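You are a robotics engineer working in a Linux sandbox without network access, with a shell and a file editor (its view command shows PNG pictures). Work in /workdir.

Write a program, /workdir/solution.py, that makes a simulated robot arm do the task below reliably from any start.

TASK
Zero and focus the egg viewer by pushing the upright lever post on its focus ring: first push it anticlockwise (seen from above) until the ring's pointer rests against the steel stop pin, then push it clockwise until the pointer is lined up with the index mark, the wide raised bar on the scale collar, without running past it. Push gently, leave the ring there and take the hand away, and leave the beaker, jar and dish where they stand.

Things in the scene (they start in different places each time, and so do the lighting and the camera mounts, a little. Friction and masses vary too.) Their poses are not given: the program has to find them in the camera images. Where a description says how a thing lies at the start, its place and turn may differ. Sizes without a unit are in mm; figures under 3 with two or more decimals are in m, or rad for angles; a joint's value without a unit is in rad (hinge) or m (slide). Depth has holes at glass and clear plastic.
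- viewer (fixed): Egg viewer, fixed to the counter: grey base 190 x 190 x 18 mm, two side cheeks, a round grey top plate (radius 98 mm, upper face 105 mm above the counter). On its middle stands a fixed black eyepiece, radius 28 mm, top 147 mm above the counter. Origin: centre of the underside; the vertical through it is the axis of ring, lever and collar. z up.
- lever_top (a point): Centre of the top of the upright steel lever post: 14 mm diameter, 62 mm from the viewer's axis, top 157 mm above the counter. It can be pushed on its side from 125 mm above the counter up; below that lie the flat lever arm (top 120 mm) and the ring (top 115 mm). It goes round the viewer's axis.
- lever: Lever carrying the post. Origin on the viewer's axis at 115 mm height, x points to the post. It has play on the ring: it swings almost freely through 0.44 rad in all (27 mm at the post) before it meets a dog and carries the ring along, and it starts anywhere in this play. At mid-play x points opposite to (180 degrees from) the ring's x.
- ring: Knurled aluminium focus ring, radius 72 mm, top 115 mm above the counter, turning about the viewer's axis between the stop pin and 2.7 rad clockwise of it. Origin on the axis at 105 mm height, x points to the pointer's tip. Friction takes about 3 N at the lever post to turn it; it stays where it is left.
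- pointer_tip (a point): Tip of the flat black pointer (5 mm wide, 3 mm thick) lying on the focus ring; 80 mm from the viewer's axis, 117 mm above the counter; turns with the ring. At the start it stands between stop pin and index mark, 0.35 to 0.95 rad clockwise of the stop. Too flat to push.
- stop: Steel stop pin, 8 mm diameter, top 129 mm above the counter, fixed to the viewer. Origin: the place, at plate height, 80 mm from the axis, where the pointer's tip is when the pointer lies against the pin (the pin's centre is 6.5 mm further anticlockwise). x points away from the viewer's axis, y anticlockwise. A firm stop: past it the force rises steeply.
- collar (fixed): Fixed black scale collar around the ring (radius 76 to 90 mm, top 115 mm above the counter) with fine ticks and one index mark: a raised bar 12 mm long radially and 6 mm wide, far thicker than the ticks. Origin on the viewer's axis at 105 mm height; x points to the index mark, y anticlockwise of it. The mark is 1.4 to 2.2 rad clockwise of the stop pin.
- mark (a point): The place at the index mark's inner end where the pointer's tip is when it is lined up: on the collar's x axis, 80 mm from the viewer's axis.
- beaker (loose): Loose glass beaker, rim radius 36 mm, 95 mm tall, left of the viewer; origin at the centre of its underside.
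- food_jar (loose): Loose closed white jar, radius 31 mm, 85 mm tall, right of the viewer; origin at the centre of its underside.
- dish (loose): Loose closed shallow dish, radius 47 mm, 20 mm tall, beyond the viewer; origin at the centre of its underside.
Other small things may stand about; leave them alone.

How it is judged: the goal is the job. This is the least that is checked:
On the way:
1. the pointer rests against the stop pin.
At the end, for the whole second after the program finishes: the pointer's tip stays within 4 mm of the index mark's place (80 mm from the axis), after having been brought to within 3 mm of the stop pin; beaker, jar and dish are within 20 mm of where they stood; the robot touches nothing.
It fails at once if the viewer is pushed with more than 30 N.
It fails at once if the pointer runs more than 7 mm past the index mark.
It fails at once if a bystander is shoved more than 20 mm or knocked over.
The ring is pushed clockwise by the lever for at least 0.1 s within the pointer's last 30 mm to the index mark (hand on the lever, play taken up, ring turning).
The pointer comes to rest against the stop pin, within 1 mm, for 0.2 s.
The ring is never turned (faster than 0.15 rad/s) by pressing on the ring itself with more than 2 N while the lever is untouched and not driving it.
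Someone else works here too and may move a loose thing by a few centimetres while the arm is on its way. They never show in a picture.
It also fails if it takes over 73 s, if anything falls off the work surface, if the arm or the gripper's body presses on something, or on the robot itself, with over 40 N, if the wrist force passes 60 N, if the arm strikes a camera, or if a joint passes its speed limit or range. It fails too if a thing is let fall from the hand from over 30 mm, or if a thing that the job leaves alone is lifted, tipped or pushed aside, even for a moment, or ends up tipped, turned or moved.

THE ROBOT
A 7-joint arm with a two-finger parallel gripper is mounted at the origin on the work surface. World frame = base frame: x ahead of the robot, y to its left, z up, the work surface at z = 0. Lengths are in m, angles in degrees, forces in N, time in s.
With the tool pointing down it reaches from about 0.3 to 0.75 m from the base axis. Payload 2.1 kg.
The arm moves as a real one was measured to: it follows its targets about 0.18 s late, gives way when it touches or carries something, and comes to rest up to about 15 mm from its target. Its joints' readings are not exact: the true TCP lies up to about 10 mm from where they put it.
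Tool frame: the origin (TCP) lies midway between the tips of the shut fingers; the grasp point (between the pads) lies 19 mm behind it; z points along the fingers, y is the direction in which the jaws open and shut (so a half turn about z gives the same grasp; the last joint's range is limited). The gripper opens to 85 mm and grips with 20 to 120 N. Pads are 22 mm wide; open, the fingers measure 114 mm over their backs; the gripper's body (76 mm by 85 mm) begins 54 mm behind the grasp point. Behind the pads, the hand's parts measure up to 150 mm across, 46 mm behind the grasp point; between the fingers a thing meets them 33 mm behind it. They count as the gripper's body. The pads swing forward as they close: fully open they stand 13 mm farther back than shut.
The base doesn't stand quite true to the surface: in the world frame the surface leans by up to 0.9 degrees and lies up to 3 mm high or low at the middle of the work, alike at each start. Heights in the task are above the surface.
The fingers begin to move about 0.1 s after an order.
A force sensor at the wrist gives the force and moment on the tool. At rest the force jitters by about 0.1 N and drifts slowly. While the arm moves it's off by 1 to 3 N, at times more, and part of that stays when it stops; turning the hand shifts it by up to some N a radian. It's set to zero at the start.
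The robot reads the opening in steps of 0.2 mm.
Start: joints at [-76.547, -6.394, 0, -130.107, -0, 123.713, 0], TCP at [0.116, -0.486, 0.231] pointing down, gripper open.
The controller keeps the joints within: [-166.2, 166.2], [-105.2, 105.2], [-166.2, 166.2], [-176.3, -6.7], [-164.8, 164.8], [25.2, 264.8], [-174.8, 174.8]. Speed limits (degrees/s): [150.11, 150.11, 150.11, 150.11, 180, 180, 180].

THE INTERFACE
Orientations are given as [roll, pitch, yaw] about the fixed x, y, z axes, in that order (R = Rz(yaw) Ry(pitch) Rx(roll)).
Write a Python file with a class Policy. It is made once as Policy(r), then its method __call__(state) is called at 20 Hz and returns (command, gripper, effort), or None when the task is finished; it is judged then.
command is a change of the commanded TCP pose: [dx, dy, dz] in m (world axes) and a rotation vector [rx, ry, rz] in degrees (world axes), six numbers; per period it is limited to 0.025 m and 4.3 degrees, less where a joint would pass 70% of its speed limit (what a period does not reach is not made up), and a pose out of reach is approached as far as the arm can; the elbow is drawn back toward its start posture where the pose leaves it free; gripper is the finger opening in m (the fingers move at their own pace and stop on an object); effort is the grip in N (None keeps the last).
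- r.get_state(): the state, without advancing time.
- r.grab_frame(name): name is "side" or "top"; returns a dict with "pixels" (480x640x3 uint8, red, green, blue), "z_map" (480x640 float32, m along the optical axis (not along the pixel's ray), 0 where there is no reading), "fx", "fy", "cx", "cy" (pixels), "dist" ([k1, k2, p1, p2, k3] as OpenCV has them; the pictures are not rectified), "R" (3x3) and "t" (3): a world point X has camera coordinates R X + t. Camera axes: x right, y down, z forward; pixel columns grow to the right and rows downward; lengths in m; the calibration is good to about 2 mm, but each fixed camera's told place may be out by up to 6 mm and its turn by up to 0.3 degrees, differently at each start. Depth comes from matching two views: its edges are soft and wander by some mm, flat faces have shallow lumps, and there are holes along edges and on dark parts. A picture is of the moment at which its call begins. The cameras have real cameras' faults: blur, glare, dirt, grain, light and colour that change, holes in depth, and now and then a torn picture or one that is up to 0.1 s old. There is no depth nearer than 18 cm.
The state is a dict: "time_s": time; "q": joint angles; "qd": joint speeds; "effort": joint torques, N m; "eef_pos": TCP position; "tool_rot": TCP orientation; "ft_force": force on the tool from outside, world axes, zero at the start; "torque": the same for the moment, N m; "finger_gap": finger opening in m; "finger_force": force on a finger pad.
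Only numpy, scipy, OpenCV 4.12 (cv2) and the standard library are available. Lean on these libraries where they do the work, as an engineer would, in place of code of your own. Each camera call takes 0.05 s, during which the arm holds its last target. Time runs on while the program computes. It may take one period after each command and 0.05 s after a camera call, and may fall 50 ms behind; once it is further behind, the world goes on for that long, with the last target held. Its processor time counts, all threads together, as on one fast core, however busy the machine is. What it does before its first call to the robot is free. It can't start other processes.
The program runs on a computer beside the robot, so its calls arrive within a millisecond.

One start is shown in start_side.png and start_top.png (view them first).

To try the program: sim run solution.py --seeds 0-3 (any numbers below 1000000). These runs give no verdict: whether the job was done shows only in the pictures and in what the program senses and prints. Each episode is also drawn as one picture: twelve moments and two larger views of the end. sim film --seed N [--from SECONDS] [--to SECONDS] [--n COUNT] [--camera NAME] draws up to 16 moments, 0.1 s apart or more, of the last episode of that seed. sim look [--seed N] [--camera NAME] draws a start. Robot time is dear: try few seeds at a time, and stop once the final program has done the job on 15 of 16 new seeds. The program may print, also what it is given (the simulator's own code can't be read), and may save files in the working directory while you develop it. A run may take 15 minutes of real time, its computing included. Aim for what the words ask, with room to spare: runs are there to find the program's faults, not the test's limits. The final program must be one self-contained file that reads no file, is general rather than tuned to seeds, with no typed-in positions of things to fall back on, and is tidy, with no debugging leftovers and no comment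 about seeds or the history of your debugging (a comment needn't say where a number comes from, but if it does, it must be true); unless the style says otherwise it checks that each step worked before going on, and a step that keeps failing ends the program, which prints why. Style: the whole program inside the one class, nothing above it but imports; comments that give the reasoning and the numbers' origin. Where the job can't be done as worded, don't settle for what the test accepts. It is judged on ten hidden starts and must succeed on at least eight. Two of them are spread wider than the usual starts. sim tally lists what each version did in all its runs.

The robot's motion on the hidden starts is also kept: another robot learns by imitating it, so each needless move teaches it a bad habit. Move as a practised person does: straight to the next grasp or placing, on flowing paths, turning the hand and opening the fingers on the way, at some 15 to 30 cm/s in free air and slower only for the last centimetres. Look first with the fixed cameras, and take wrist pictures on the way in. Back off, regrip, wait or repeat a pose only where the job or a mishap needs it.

View /workdir/start_side.png

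View /workdir/start_top.png

```bash
cd /workdir; ls -la; sim --help; sim run --help; sim look --help; sim film --help; nproc; python3 -c "import cv2,scipy,numpy;print(cv2.__version__,scipy.__version__,numpy.__version__)"; pip list 2>/dev/null
```

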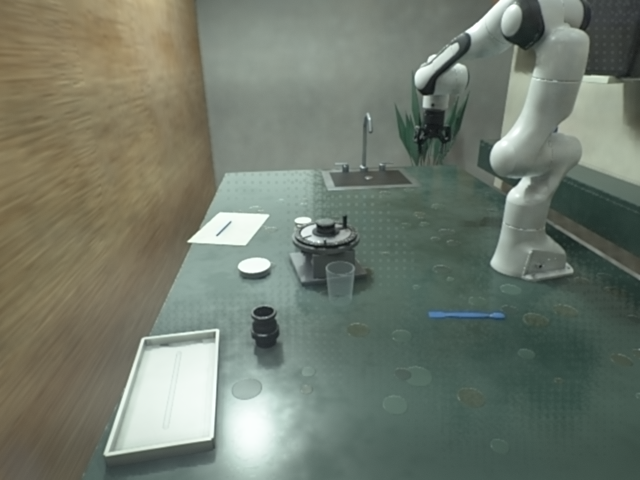

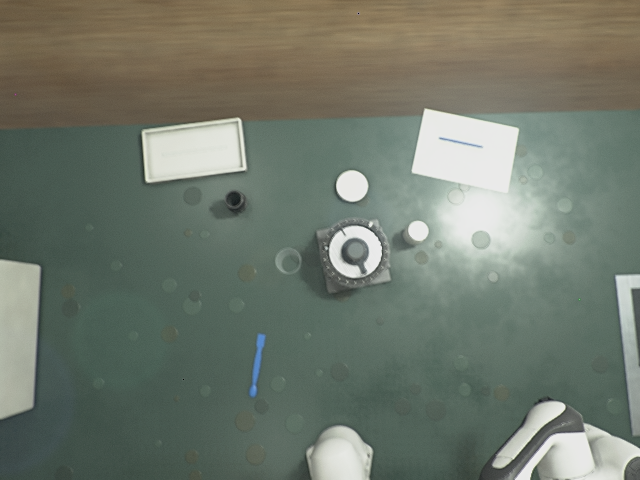

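```text
total 684
drwxr-xr-x  3 agent agent   4096 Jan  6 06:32 .
drwxr-xr-x 23 root  root    4096 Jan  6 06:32 ..
drwxr-xr-x  2 agent agent   4096 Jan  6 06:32 pics
-rw-r--r--  1 agent agent 319099 Jan  1  1970 start_side.png
-rw-r--r--  1 agent agent 368147 Jan  1  1970 start_top.png
usage: sim [-h] {run,look,film,tally} ...

positional arguments:
  {run,look,film,tally}

options:
  -h, --help            show this help message and exit
usage: sim run [-h] [--seeds SEEDS] [--film] program

positional arguments:
  program

options:
  -h, --help     show this help message and exit
  --seeds SEEDS
  --film
usage: sim look [-h] [--seed SEED] [--camera CAMERA]

options:
  -h, --help       show this help message and exit
  --seed SEED
  --camera CAMERA
usage: sim film [-h] [--seed SEED] [--from START] [--to STOP] [--n N]
                [--camera CAMERA]

options:
  -h, --help       show this help message and exit
  --seed SEED
  --from START
  --to STOP
  --n N
  --camera CAMERA
4
4.12.0 1.16.1 2.3.5
```

```bash
cd /workdir; mkdir -p data; cat > cap.py <<'E'
import numpy as np, pickle, os, time
class Policy:
    def __init__(s,r):
        s.r=r
    def __call__(s,st):
        fr={'top':[],'side':[]}
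        for i in range(8):
            fr['top'].append(s.r.grab_frame('top'))
            if i%2==0: fr['side'].append(s.r.grab_frame('side'))
        n=len(os.listdir('/workdir/data'))
        pickle.dump((fr,st),open('/workdir/data/c%d_%d.pkl'%(n,os.getpid()),'wb'))
        print(n,st)
        for k in fr: print({a:b for a,b in fr[k][0].items() if a not in('pixels','z_map')})
        return None
E
time sim run cap.py --seeds 0-3; ls data pics
```

```text
seed 0: ran (1.9 s)
  peaks (forces smoothed over 0.04 s; joint_speed as a share of its limit): {'wrist_N': 0.05, 'joint_speed': 0.0}
  printed:
    1 {'time_s': 0.0, 'q': array([-7.65467108e+01, -6.44856590e+00,  2.41617297e-03, -1.30059674e+02,
            2.88296683e-06,  1.23706860e+02,  1.33246964e-04]), 'qd': array([-0.11189713, -0.00472873, -0.08685752,  0.00660842,  0.04448978,
            0.15234783,  0.10322972]), 'effort': array([ -0.1951146 , -26.42465123,  -0.31629682,  22.65918897,
             0.66375287,   2.33438072,   0.16369255]), 'eef_pos': array([ 0.11644505, -0.48668836,  0.23215662]), 'tool_rot': array([ 1.79999731e+02, -9.57518846e-02, -7.65444443e+01]), 'ft_force': array([0., 0., 0.]), 'torque': array([-0.0033253 , -0.00215093, -0.00500178]), 'finger_force': 0.0, 'finger_gap': 0.085511}
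    {'fx': 462.02, 'fy': 462.15999999999997, 'cx': 323.15333333333336, 'cy': 241.62666666666667, 'dist': array([ 5.900e-03, -4.444e-02, -1.500e-04, -7.000e-05,  3.001e-02]), 'R': array([[-0.00732345, -0.99996376, -0.00434171],
           [-0.99109628,  0.00783562, -0.13291638],
           [ 0.13294559,  0.00332964, -0.99111774]]), 't': array([0.00829686, 0.59189582, 1.29453417])}
    {'fx': 426.15999999999997, 'fy': 426.15999999999997, 'cx': 319.5, 'cy': 239.5, 'dist': array([-0.05,  0.06,  0.  ,  0.  ,  0.  ]), 'R': array([[-0.99660207,  0.08120259,  0.01380033],
           [ 0.01850701,  0.38402384, -0.92313768],
           [-0.08026083, -0.91974553, -0.38422177]]), 't': array([0.580852  , 0.08951769, 1.24075709])}
seed 1: ran (1.9 s)
  peaks (forces smoothed over 0.04 s; joint_speed as a share of its limit): {'wrist_N': 0.05, 'joint_speed': 0.0}
  printed:
    2 {'time_s': 0.0, 'q': array([-7.65466144e+01, -6.44847754e+00,  2.28170852e-03, -1.30059770e+02,
            3.01200663e-05,  1.23707115e+02, -5.73316497e-05]), 'qd': array([-0.096298  ,  0.03488749,  0.11666352,  0.09889214,  0.05788018,
            0.07137614,  0.13379127]), 'effort': array([ -0.19425085, -26.41822406,  -0.31320704,  22.6668398 ,
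             0.66947811,   2.3368492 ,   0.16359192]), 'eef_pos': array([ 0.11644494, -0.48668878,  0.23215548]), 'tool_rot': array([ 1.79999769e+02, -9.58225797e-02, -7.65443060e+01]), 'ft_force': array([0., 0., 0.]), 'torque': array([ 0.00493581, -0.0112929 ,  0.00334112]), 'finger_force': 0.0, 'finger_gap': 0.085511}
    {'fx': 462.02, 'fy': 462.15999999999997, 'cx': 323.15333333333336, 'cy': 241.62666666666667, 'dist': array([ 5.900e-03, -4.444e-02, -1.500e-04, -7.000e-05,  3.001e-02]), 'R': array([[-0.02032243, -0.99975558, -0.00870469],
           [-0.98993223,  0.02134104, -0.13992404],
           [ 0.14007561,  0.00577346, -0.99012398]]), 't': array([0.02956421, 0.58545283, 1.31421728])}
    {'fx': 426.15999999999997, 'fy': 426.15999999999997, 'cx': 319.5, 'cy': 239.5, 'dist': array([-0.05,  0.06,  0.  ,  0.  ,  0.  ]), 'R': array([[-0.99447983,  0.10165509, -0.02600228],
           [ 0.06368441,  0.38780948, -0.9195369 ],
           [-0.08339167, -0.91611683, -0.39214255]]), 't': array([0.57773936, 0.06166915, 1.26278658])}
seed 2: ran (1.9 s)
  peaks (forces smoothed over 0.04 s; joint_speed as a share of its limit): {'wrist_N': 0.05, 'joint_speed': 0.0}
  printed:
    3 {'time_s': 0.0, 'q': array([-7.65464846e+01, -6.44847424e+00,  2.34372113e-03, -1.30059683e+02,
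           -7.47811721e-05,  1.23707193e+02,  6.92564778e-06]), 'qd': array([ 0.06127463,  0.07744918,  0.06541601, -0.07116038,  0.04471161,
            0.01694606,  0.10081661]), 'effort': array([ -0.19523055, -26.42412347,  -0.32281296,  22.65911886,
             0.66551366,   2.33481692,   0.15674055]), 'eef_pos': array([ 0.11644646, -0.48668946,  0.23215626]), 'tool_rot': array([ 1.79999675e+02, -9.59836159e-02, -7.65441207e+01]), 'ft_force': array([0., 0., 0.]), 'torque': array([ 0.00124307,  0.00648515, -0.00353206]), 'finger_force': 0.0, 'finger_gap': 0.085511}
    {'fx': 462.02, 'fy': 462.15999999999997, 'cx': 323.15333333333336, 'cy': 241.62666666666667, 'dist': array([ 5.900e-03, -4.444e-02, -1.500e-04, -7.000e-05,  3.001e-02]), 'R': array([[ 0.01196526, -0.99975416,  0.01866683],
           [-0.99055782, -0.01440081, -0.1363372 ],
           [ 0.1365725 , -0.01685927, -0.99048661]]), 't': array([-0.00492613,  0.59339574,  1.32203478])}
    {'fx': 426.15999999999997, 'fy': 426.15999999999997, 'cx': 319.5, 'cy': 239.5, 'dist': array([-0.05,  0.06,  0.  ,  0.  ,  0.  ]), 'R': array([[-9.97341208e-01,  7.28732789e-02,  1.25267824e-05],
           [ 2.95064680e-02,  4.03981679e-01, -9.14291076e-01],
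           [-6.66324492e-02, -9.11859796e-01, -4.05057809e-01]]), 't': array([0.59256802, 0.08362461, 1.26568135])}
seed 3: ran (1.9 s)
  peaks (forces smoothed over 0.04 s; joint_speed as a share of its limit): {'wrist_N': 0.05, 'joint_speed': 0.0}
  printed:
    0 {'time_s': 0.0, 'q': array([-7.65465781e+01, -6.44849159e+00,  2.24741870e-03, -1.30059694e+02,
            1.59889414e-04,  1.23707064e+02,  3.73292090e-05]), 'qd': array([ 0.0055922 ,  0.09850259, -0.01956331, -0.04632328, -0.00696991,
           -0.07450187,  0.08690548]), 'effort': array([ -0.1887053 , -26.42137885,  -0.3194574 ,  22.65324923,
             0.66534656,   2.33854741,   0.1649333 ]), 'eef_pos': array([ 0.11644545, -0.48668901,  0.23215612]), 'tool_rot': array([ 1.79999881e+02, -9.58618506e-02, -7.65444705e+01]), 'ft_force': array([0., 0., 0.]), 'torque': array([-0.00328499, -0.00456673, -0.00698333]), 'finger_force': 0.0, 'finger_gap': 0.085511}
    {'fx': 462.02, 'fy': 462.15999999999997, 'cx': 323.15333333333336, 'cy': 241.62666666666667, 'dist': array([ 5.900e-03, -4.444e-02, -1.500e-04, -7.000e-05,  3.001e-02]), 'R': array([[ 0.02336252, -0.99965247, -0.01221184],
           [-0.99369356, -0.0218798 , -0.10997442],
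           [ 0.10966901,  0.0147041 , -0.9938594 ]]), 't': array([0.0170336 , 0.57171426, 1.33423484])}
    {'fx': 426.15999999999997, 'fy': 426.15999999999997, 'cx': 319.5, 'cy': 239.5, 'dist': array([-0.05,  0.06,  0.  ,  0.  ,  0.  ]), 'R': array([[-0.99670493,  0.08106603,  0.00275234],
           [ 0.0267249 ,  0.36024134, -0.93247625],
           [-0.07658365, -0.92933012, -0.3612208 ]]), 't': array([0.56483211, 0.10693415, 1.25660207])}
4 run
data:
c0_886.pkl
c1_884.pkl
c2_882.pkl
c3_885.pkl

pics:

real	0m10.219s
user	0m0.026s
sys	0m0.004s
```

```bash
cd /workdir; cat > v1.py <<'E'
import pickle,glob,cv2,numpy as np
rows=[]
for f in sorted(glob.glob('data/c*.pkl')):
    fr,st=pickle.load(open(f,'rb'))
    T=fr['top']
    z=T[0]['z_map']; 
    ys,xs=np.mgrid[:480,:640]
    c=T[0]
    P=np.stack([(xs-c['cx'])/c['fx']*z,(ys-c['cy'])/c['fy']*z,z],-1)
    W=(P-c['t'])@c['R']
    m=(z>0)&(W[...,2]>.09)&(W[...,2]<.17)&(W[...,0]>.3)&(W[...,0]<.8)&(abs(W[...,1])<.3)
    cx,cy=int(np.median(xs[m])),int(np.median(ys[m]))
    print(f,np.median(W[m],0))
    sl=np.s_[cy-48:cy+48,cx-48:cx+48]
    a=T[0]['pixels'][sl]; b=np.mean([t['pixels'][sl] for t in T],0).astype(np.uint8)
    h=cv2.applyColorMap(np.clip((W[...,2][sl]-.07)/.1*255,0,255).astype(np.uint8),cv2.COLORMAP_JET)[...,::-1].copy(); h[z[sl]==0]=0
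    s=fr['side'][0]; p=s['R']@np.median(W[m],0)+s['t']; u,v=int(p[0]/p[2]*s['fx']+s['cx']),int(p[1]/p[2]*s['fy']+s['cy'])
    d=np.mean([t['pixels'][v-48:v+48,u-48:u+48] for t in fr['side']],0).astype(np.uint8)
    rows.append(np.hstack([cv2.resize(x,None,fx=4,fy=4,interpolation=cv2.INTER_CUBIC) for x in (a,b,h,d)]))
cv2.imwrite('o.png',np.vstack(rows)[...,::-1])
E
python3 v1.py
```

View /workdir/o.png

```text
data/c0_886.pkl [ 0.50171823 -0.00160806  0.11046042]
data/c1_884.pkl [ 0.59543954 -0.02550809  0.11390379]
data/c2_882.pkl [0.54882121 0.06297674 0.11772042]
data/c3_885.pkl [ 0.58737608 -0.09296886  0.1119386 ]
```

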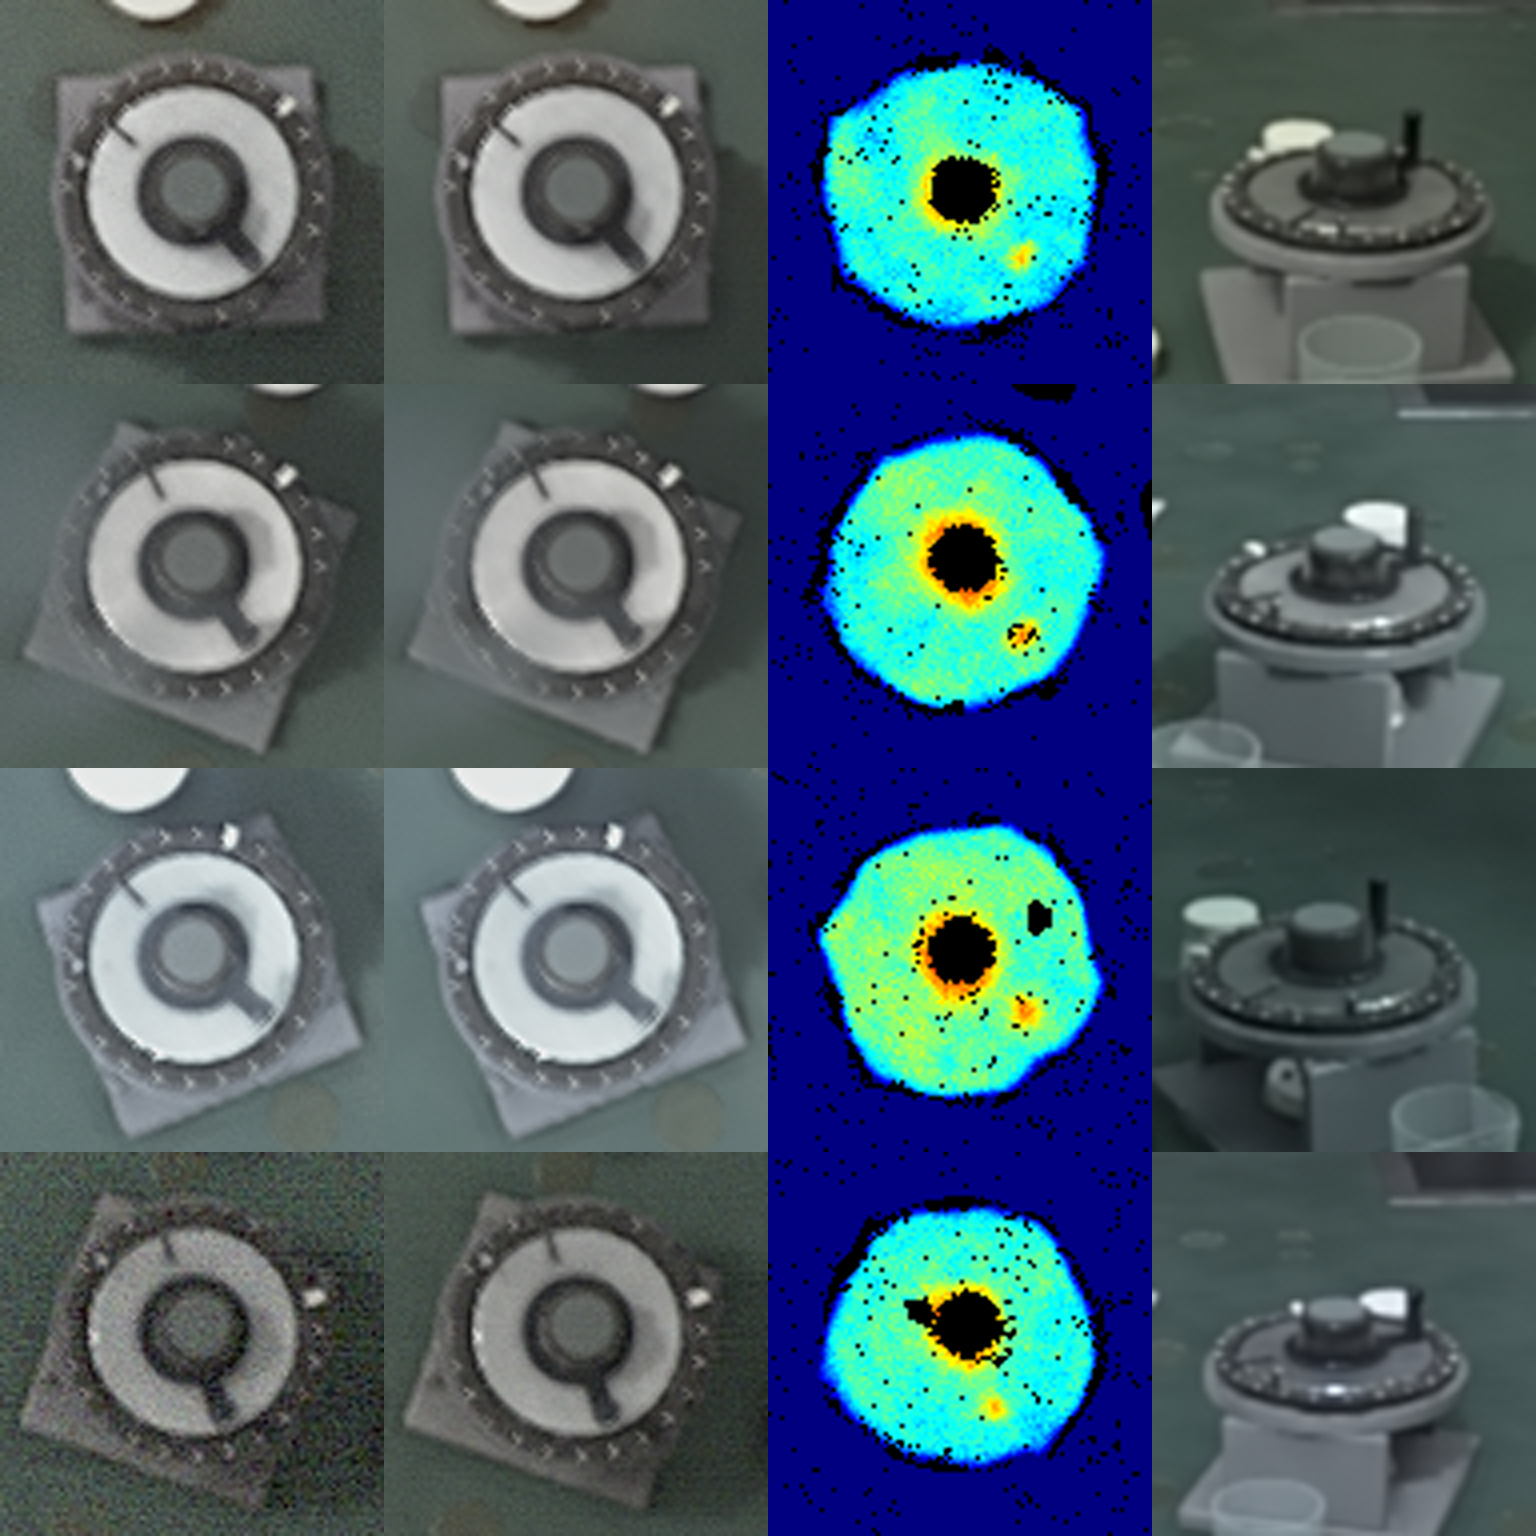

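```bash
cd /workdir; cat > v2.py <<'E'
import pickle,glob,cv2,numpy as np
from scipy import ndimage as ni, optimize as op
def proj(c,P):
    P=np.asarray(P,float); q=P@c['R'].T+c['t']; x=q[...,0]/q[...,2]; y=q[...,1]/q[...,2]
    k1,k2,p1,p2,k3=c['dist']; r=x*x+y*y; g=1+r*(k1+r*(k2+r*k3))
    return np.stack([(x*g+2*p1*x*y+p2*(r+2*x*x))*c['fx']+c['cx'],(y*g+p1*(r+2*y*y)+2*p2*x*y)*c['fy']+c['cy']],-1)
def samp(c,img,P):
    u=proj(c,P).astype(np.float32); return cv2.remap(img,u[...,0],u[...,1],cv2.INTER_CUBIC)
def polar(ctr,rs,an,z):
    R,A=np.meshgrid(rs,an,indexing='ij'); return np.stack([ctr[0]+R*np.cos(A),ctr[1]+R*np.sin(A),np.full_like(R,z)],-1)
def coarse(c):
    z=c['z_map']; ys,xs=np.mgrid[:480,:640]
    W=(np.stack([(xs-c['cx'])/c['fx']*z,(ys-c['cy'])/c['fy']*z,z],-1)-c['t'])@c['R']
    m=(z>0)&(W[...,2]>.09)&(W[...,2]<.17)&(W[...,0]>.3)&(W[...,0]<.8)&(abs(W[...,1])<.3)
    return np.median(W[m],0)[:2]
def fit(c,g,ctr):
    for it in range(3):
        rs=np.arange(.058,.086,.0005); an=np.arange(0,2*np.pi,.05)
        p=samp(c,g,polar(ctr,rs,an,.115)); d=ni.gaussian_filter1d(p,2,axis=0,order=1); r=rs[d.argmin(0)]
        s=op.least_squares(lambda x:x[0]*np.cos(an)+x[1]*np.sin(an)+x[2]-r,[0,0,.072],loss='cauchy',f_scale=.0005)
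        ctr=ctr+s.x[:2]
    return ctr,s.x[2],np.median(abs(s.fun))
if __name__=='__main__':
  rows=[]
  for f in sorted(glob.glob('data/c*.pkl')):
    fr,st=pickle.load(open(f,'rb')); T=fr['top']; c=T[0]
    for t in T[:4]: print(fit(t,t['pixels'].mean(2).astype(np.float32),coarse(t)))
    g=np.mean([t['pixels'] for t in T[:3]],0).astype(np.float32)
    ctr,_,_=fit(c,g.mean(2),coarse(c))
    rows.append(samp(c,g,polar(ctr,np.arange(.025,.1,.0005),np.radians(np.arange(-180,180,.25)),.117)))
    s=fr['side'][0]; g=np.mean([t['pixels'] for t in fr['side']],0).astype(np.float32)
    rows.append(samp(s,g,polar(ctr,np.arange(.025,.1,.0005),np.radians(np.arange(-180,180,.25)),.117)))
    print(-c['R'].T@c['t'],-s['R'].T@s['t'])
  cv2.imwrite('o.png',np.vstack(rows)[...,::-1])
E
python3 v2.py; for s in 10 11 12 13 14 15 16 17 18 19 20 21; do sim look --seed $s --camera top; done; ls pics
```

View /workdir/o.png

```text
(array([ 0.50186875, -0.00211716]), np.float64(0.07210872716568752), np.float64(0.0006102985862339455))
(array([ 0.50192297, -0.00213647]), np.float64(0.07218793992450614), np.float64(0.0006562175126673675))
(array([ 0.50178321, -0.00220592]), np.float64(0.0720723508966731), np.float64(0.0005845293458360615))
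(array([ 0.50187961, -0.00211026]), np.float64(0.07211810381793314), np.float64(0.0006000326363553923))
[0.42138662 0.00991795 1.38912379] [0.65634833 1.08348736 0.55206974]
(array([ 0.60235999, -0.02733041]), np.float64(0.0720187169979863), np.float64(0.0004669729667873754))
(array([ 0.60264809, -0.0271788 ]), np.float64(0.07217923711734824), np.float64(0.0006000053708299855))
(array([ 0.6024271 , -0.02722775]), np.float64(0.07201856553628683), np.float64(0.0005525998000787957))
(array([ 0.60253728, -0.02720394]), np.float64(0.07212551232743517), np.float64(0.0006261278057924299))
[ 4.14583900e-01 -6.51650802e-04  1.36174446e+00] [0.67680579 1.05963717 0.55134709]
(array([0.55339312, 0.06152184]), np.float64(0.0719624996741871), np.float64(0.0005322444579073382))
(array([0.55350863, 0.06149622]), np.float64(0.07187690273510944), np.float64(0.0005029763264574119))
(array([0.55324746, 0.06147274]), np.float64(0.07180120367345047), np.float64(0.0005021748742988705))
(array([0.55340491, 0.06145621]), np.float64(0.07188072623159639), np.float64(0.0004909040073332455))
[0.39606965 0.00947523 1.38341431] [0.67592865 1.07421402 0.56692195]
(array([ 0.59654633, -0.09341577]), np.float64(0.07221173094511196), np.float64(0.00077492227101017))
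(array([ 0.5968168 , -0.09293833]), np.float64(0.07263972202466139), np.float64(0.0008969664772860361))
(array([ 0.59658079, -0.09273063]), np.float64(0.07298681015014023), np.float64(0.0008188794547902487))
(array([ 0.59679854, -0.09313736]), np.float64(0.07266693376392185), np.float64(0.0008432590812502277))
[0.40729814 0.025909   1.39045161] [0.67286049 1.07715875 0.58912392]
picture: /workdir/pics/look_1.png
picture: /workdir/pics/look_2.png
picture: /workdir/pics/look_3.png
picture: /workdir/pics/look_4.png
picture: /workdir/pics/look_5.png
picture: /workdir/pics/look_6.png
picture: /workdir/pics/look_7.png
picture: /workdir/pics/look_8.png
picture: /workdir/pics/look_9.png
picture: /workdir/pics/look_10.png
picture: /workdir/pics/look_11.png
picture: /workdir/pics/look_12.png
look_1.png
look_10.png
look_11.png
look_12.png
look_2.png
look_3.png
look_4.png
look_5.png
look_6.png
look_7.png
look_8.png
look_9.png
[ WARN:0@0.995] global loadsave.cpp:1063 imwrite_ Unsupported depth image for selected encoder is fallbacked to CV_8U.
```

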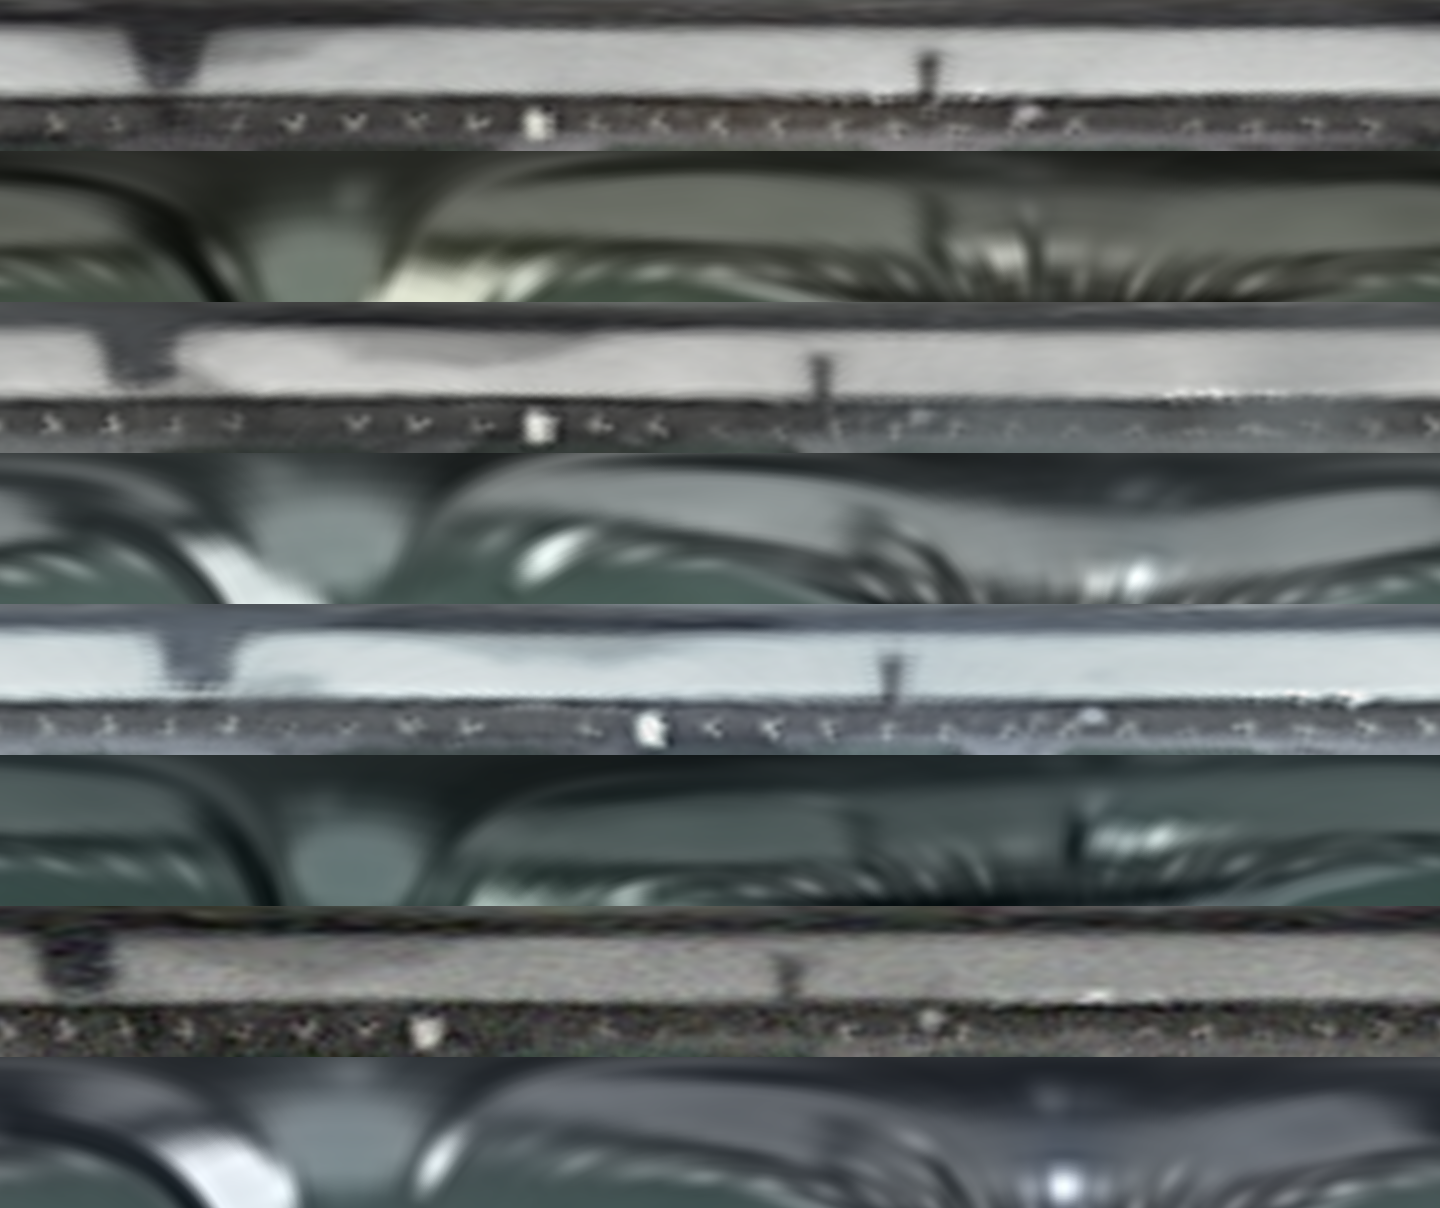

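```bash
cd /workdir; python3 -c "
import cv2,numpy as np
a=[cv2.imread('pics/look_%d.png'%i) for i in range(1,13)];print(a[0].shape)
a=[cv2.resize(x[130:330,210:450],None,fx=2,fy=2,interpolation=cv2.INTER_CUBIC) for x in a]
cv2.imwrite('o.png',np.vstack([np.hstack(a[i:i+4]) for i in (0,4,8)]))"; sim look --seed 0 --camera xx
```

View /workdir/o.png

```text
(480, 640, 3)
refused: cameras: side, top
```

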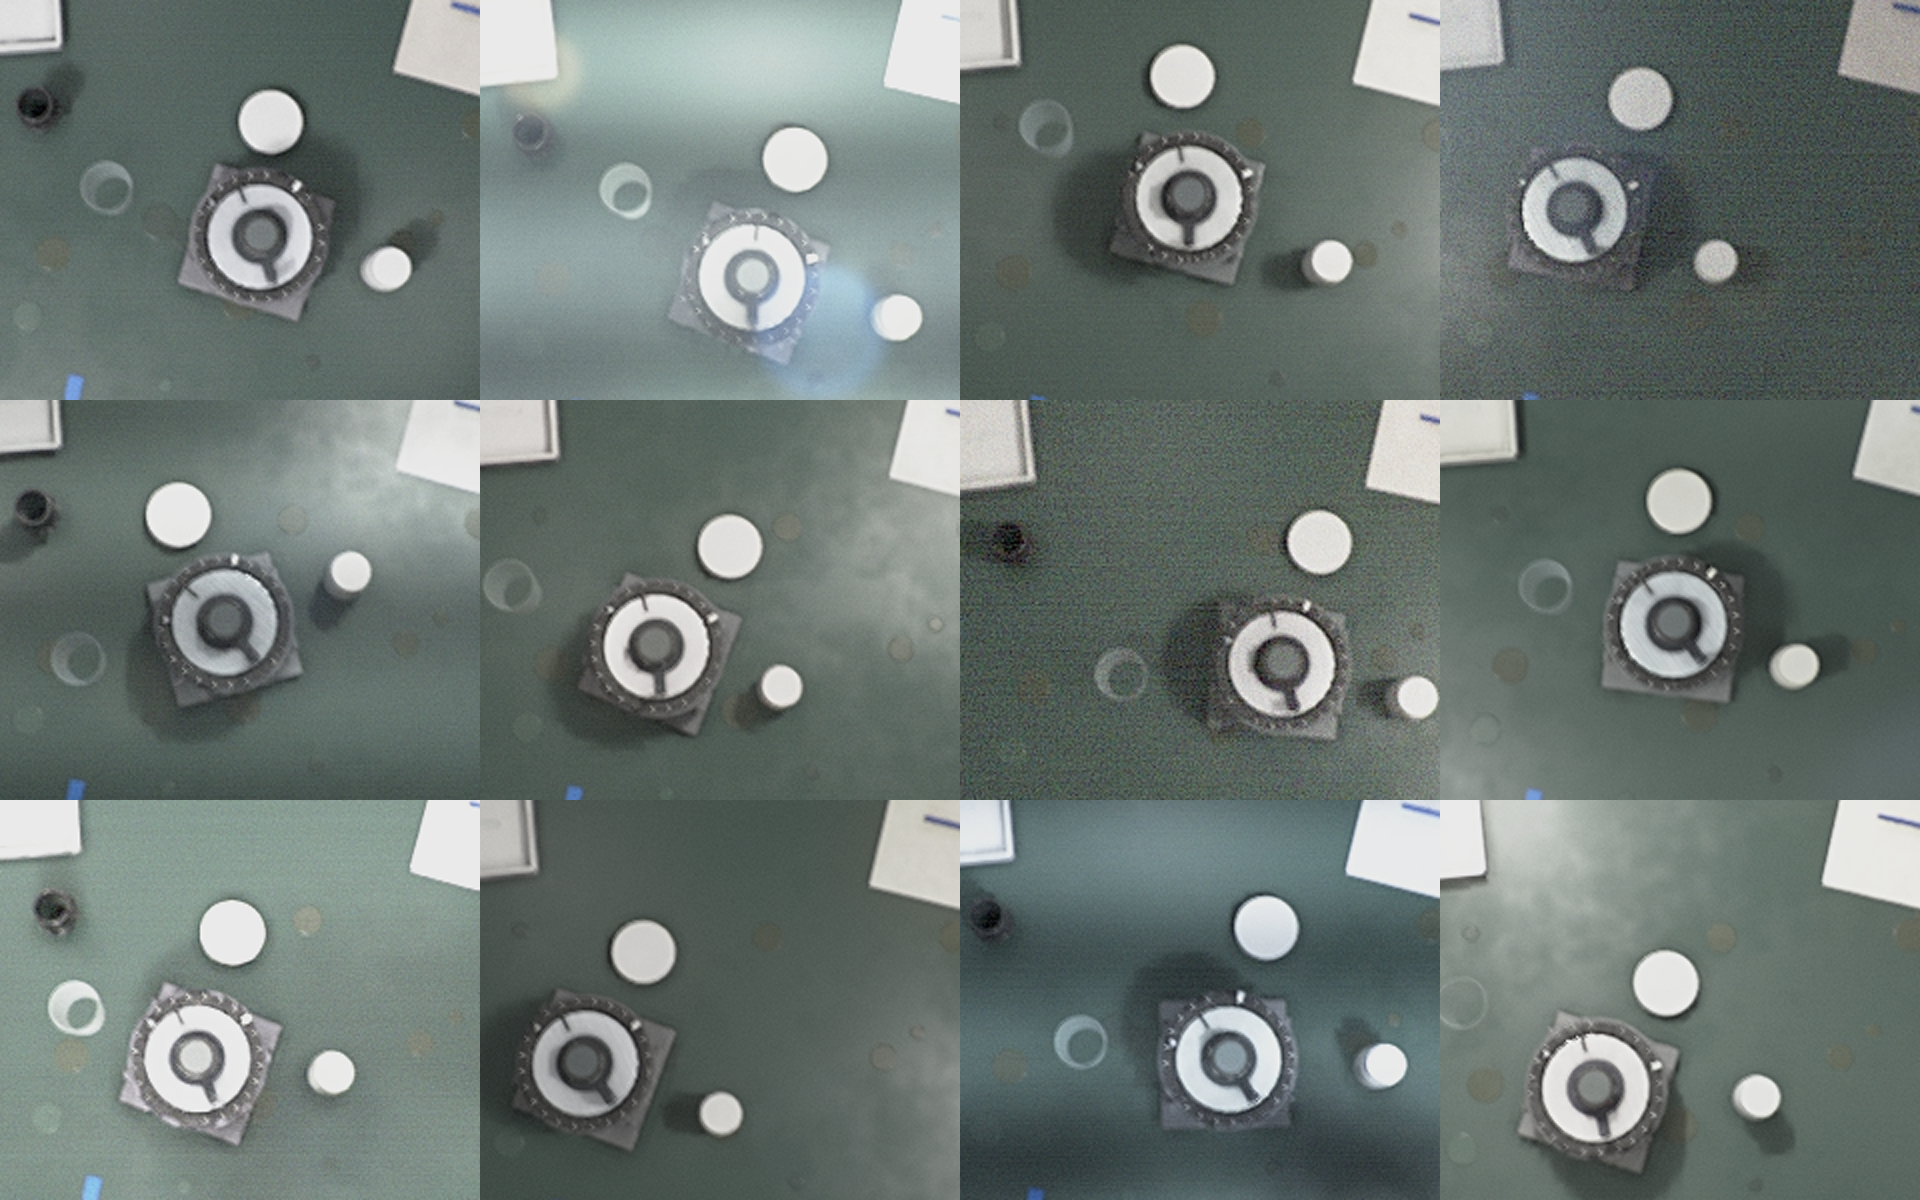

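```bash
cd /workdir; mkdir -p logs; cat > exp1.py <<'E'
import numpy as np, cv2, pickle, os
from scipy import ndimage as ni, optimize as op
from scipy.spatial.transform import Rotation as Rot
E
sed -n '3,21p' v2.py >> exp1.py; cat >> exp1.py <<'E'
AN=np.radians(np.arange(0,360,.5))
def prof(c,g,ctr,r0,r1,z): return samp(c,g,polar(ctr,np.arange(r0,r1,.001),AN,z)).mean(0)
def gs(p,s): return ni.gaussian_filter1d(p,s,mode='wrap')
def wrap(a): return (a+np.pi)%(2*np.pi)-np.pi
class Policy:
    def __init__(s,r):
        s.r=r; s.g=s.run(); s.log=[]; s.fr=[]; s.gap=.045; s.ph=''; s.p=None
    def __call__(s,st):
        s.st=st
        if s.p is None: s.p=st['eef_pos'].copy(); s.R=Rot.from_euler('xyz',st['tool_rot'],degrees=True)
        try: p,R=next(s.g)
        except StopIteration:
            pickle.dump((s.log,s.fr,s.info),open('/workdir/logs/e_%d.pkl'%(s.info['ctr'][0]*1e3),'wb')); return None
        d=p-s.p; w=(R*s.R.inv()).as_rotvec(degrees=True)
        k=min(1,.024/max(1e-9,np.linalg.norm(d)),4.2/max(1e-9,np.linalg.norm(w))); d=d*k; w=w*k
        s.p=s.p+d; s.R=Rot.from_rotvec(w,degrees=True)*s.R
        s.log.append(dict(st,cp=s.p.copy(),cR=s.R.as_matrix(),ph=s.ph))
        return np.r_[d,w],s.gap,20
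    def grab(s,n):
        st=s.r.get_state(); f=s.r.grab_frame(n); s.fr.append((n,s.ph,st,f)); return f
    def pose(s,a,off,z):
        er=np.array([np.cos(a),np.sin(a),0]); et=np.array([-er[1],er[0],0]); t=np.radians(20)
        Z=-np.cos(t)*np.array([0,0,1])-np.sin(t)*er
        return np.r_[s.ctr,0]+er*(.062+(z-.147)*np.tan(t))+et*off+[0,0,z],Rot.from_matrix(np.c_[np.cross(et,Z),et,Z])
    def move(s,p,R,T,look=False):
        p0,R0,t0=s.p.copy(),s.R,s.st['time_s']; w=(R*R0.inv()).as_rotvec()
        while True:
            u=min(1,(s.st['time_s']-t0+.05)/T); k=u*u*(3-2*u)
            if look: s.grab('top'); s.grab('side')
            yield p0+(p-p0)*k,Rot.from_rotvec(w*k)*R0
            if u>=1: return
    def ptr(s,a):
        c=s.grab('top'); g=c['pixels'].mean(2).astype(np.float32); p=prof(c,g,s.ctr,.055,.069,.117)
        d=gs(p,12)-gs(p,3); d[abs(wrap(AN-a))>.3]=-1e3; return a+wrap(AN[d.argmax()]-a)
    def run(s):
        F=[s.grab('top') for i in range(3)]; [s.grab('side') for i in range(2)]
        c=F[0]; g=np.mean([f['pixels'].mean(2) for f in F],0).astype(np.float32)
        s.ctr=ctr=fit(c,g,coarse(c))[0]
        lev=AN[gs(prof(c,g,ctr,.042,.054,.12),12).argmin()]; mark=wrap(AN[gs(prof(c,g,ctr,.081,.09,.117),3).argmax()])
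        ptr=s.ptr(lev-np.pi); s.info=dict(ctr=ctr,lev=lev,mark=mark,ptr=ptr); print(s.info)
        yield s.p,s.R
        s.ph='fly'; yield from s.move(*s.pose(lev,0,.19),3)
        s.ph='hover'; yield from s.move(*s.pose(lev,0,.19),.7,True)
        des=s.pose(lev,0,.19)[0]; bias=des-s.st['eef_pos']; print('bias',bias)
        p,R=s.pose(lev,0,.138)
        s.ph='down'; yield from s.move(p+bias,R,1)
        s.ph='low'; yield from s.move(p+bias,R,.6,True)
        print('err',p-s.st['eef_pos'])
        s.ph='acw'; a=lev; hist=[]
        while a<lev+2:
            ptr=s.ptr(ptr); a+=.03; p,R=s.pose(a,.0155,.138) ; hist.append(ptr)
            k=min(1,len(hist)/6); p=p-(1-k)*.0155*R.as_matrix()[:,1]
            yield p+bias,R
            f=s.st['ft_force']@R.as_matrix()[:,1]
            if f<-12 or (len(hist)>8 and hist[-1]-hist[0]>.25 and hist[-1]-hist[-8]<.02): break
        s.ph='stop'; yield from s.move(s.p,s.R,.5,True)
        s.ph='cw'; n=0
        while ptr>mark+.03 and a>lev-3:
            ptr=s.ptr(ptr); n+=1; a-=.04 if ptr>mark+.3 else .012
            p,R=s.pose(a,.0155*max(-1,1-n/6),.138)
            if n%10==0: s.grab('side')
            yield p+bias,R
            if abs(s.st['ft_force']).max()>15: break
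        s.ph='back'; p,R=s.pose(a+.05,0,.138); yield from s.move(p+bias,R,.5,True)
        s.ph='up'; p,R=s.pose(a+.05,0,.21); yield from s.move(p+bias,R,1.,True)
        print('end',s.ptr(ptr)-mark)
E
sim run exp1.py --seeds 0-1; ls logs pics
```

```text
seed 0: stopped at 0.25 s: the program stopped with an error, or used up its computing time (0.25 s)
  peaks (forces smoothed over 0.04 s; joint_speed as a share of its limit): {'wrist_N': 0.05, 'joint_speed': 0.0}
  printed:
    Traceback (most recent call last):
      File "/workdir/exp1.py", line 33, in __call__
        try: p,R=next(s.g)
                 ~~~~^^^^^
      File "/workdir/exp1.py", line 60, in run
        s.ctr=ctr=fit(c,g,coarse(c))[0]
                  ~~~~~~~~~~~~~~~~~~^^^
    TypeError: 'NoneType' object is not subscriptable
seed 1: stopped at 0.25 s: the program stopped with an error, or used up its computing time (0.25 s)
  peaks (forces smoothed over 0.04 s; joint_speed as a share of its limit): {'wrist_N': 0.05, 'joint_speed': 0.0}
  printed:
    Traceback (most recent call last):
      File "/workdir/exp1.py", line 33, in __call__
        try: p,R=next(s.g)
                 ~~~~^^^^^
      File "/workdir/exp1.py", line 60, in run
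        s.ctr=ctr=fit(c,g,coarse(c))[0]
                  ~~~~~~~~~~~~~~~~~~^^^
    TypeError: 'NoneType' object is not subscriptable
2 run
logs:

pics:
look_1.png
look_10.png
look_11.png
look_12.png
look_2.png
look_3.png
look_4.png
look_5.png
look_6.png
look_7.png
look_8.png
look_9.png
```

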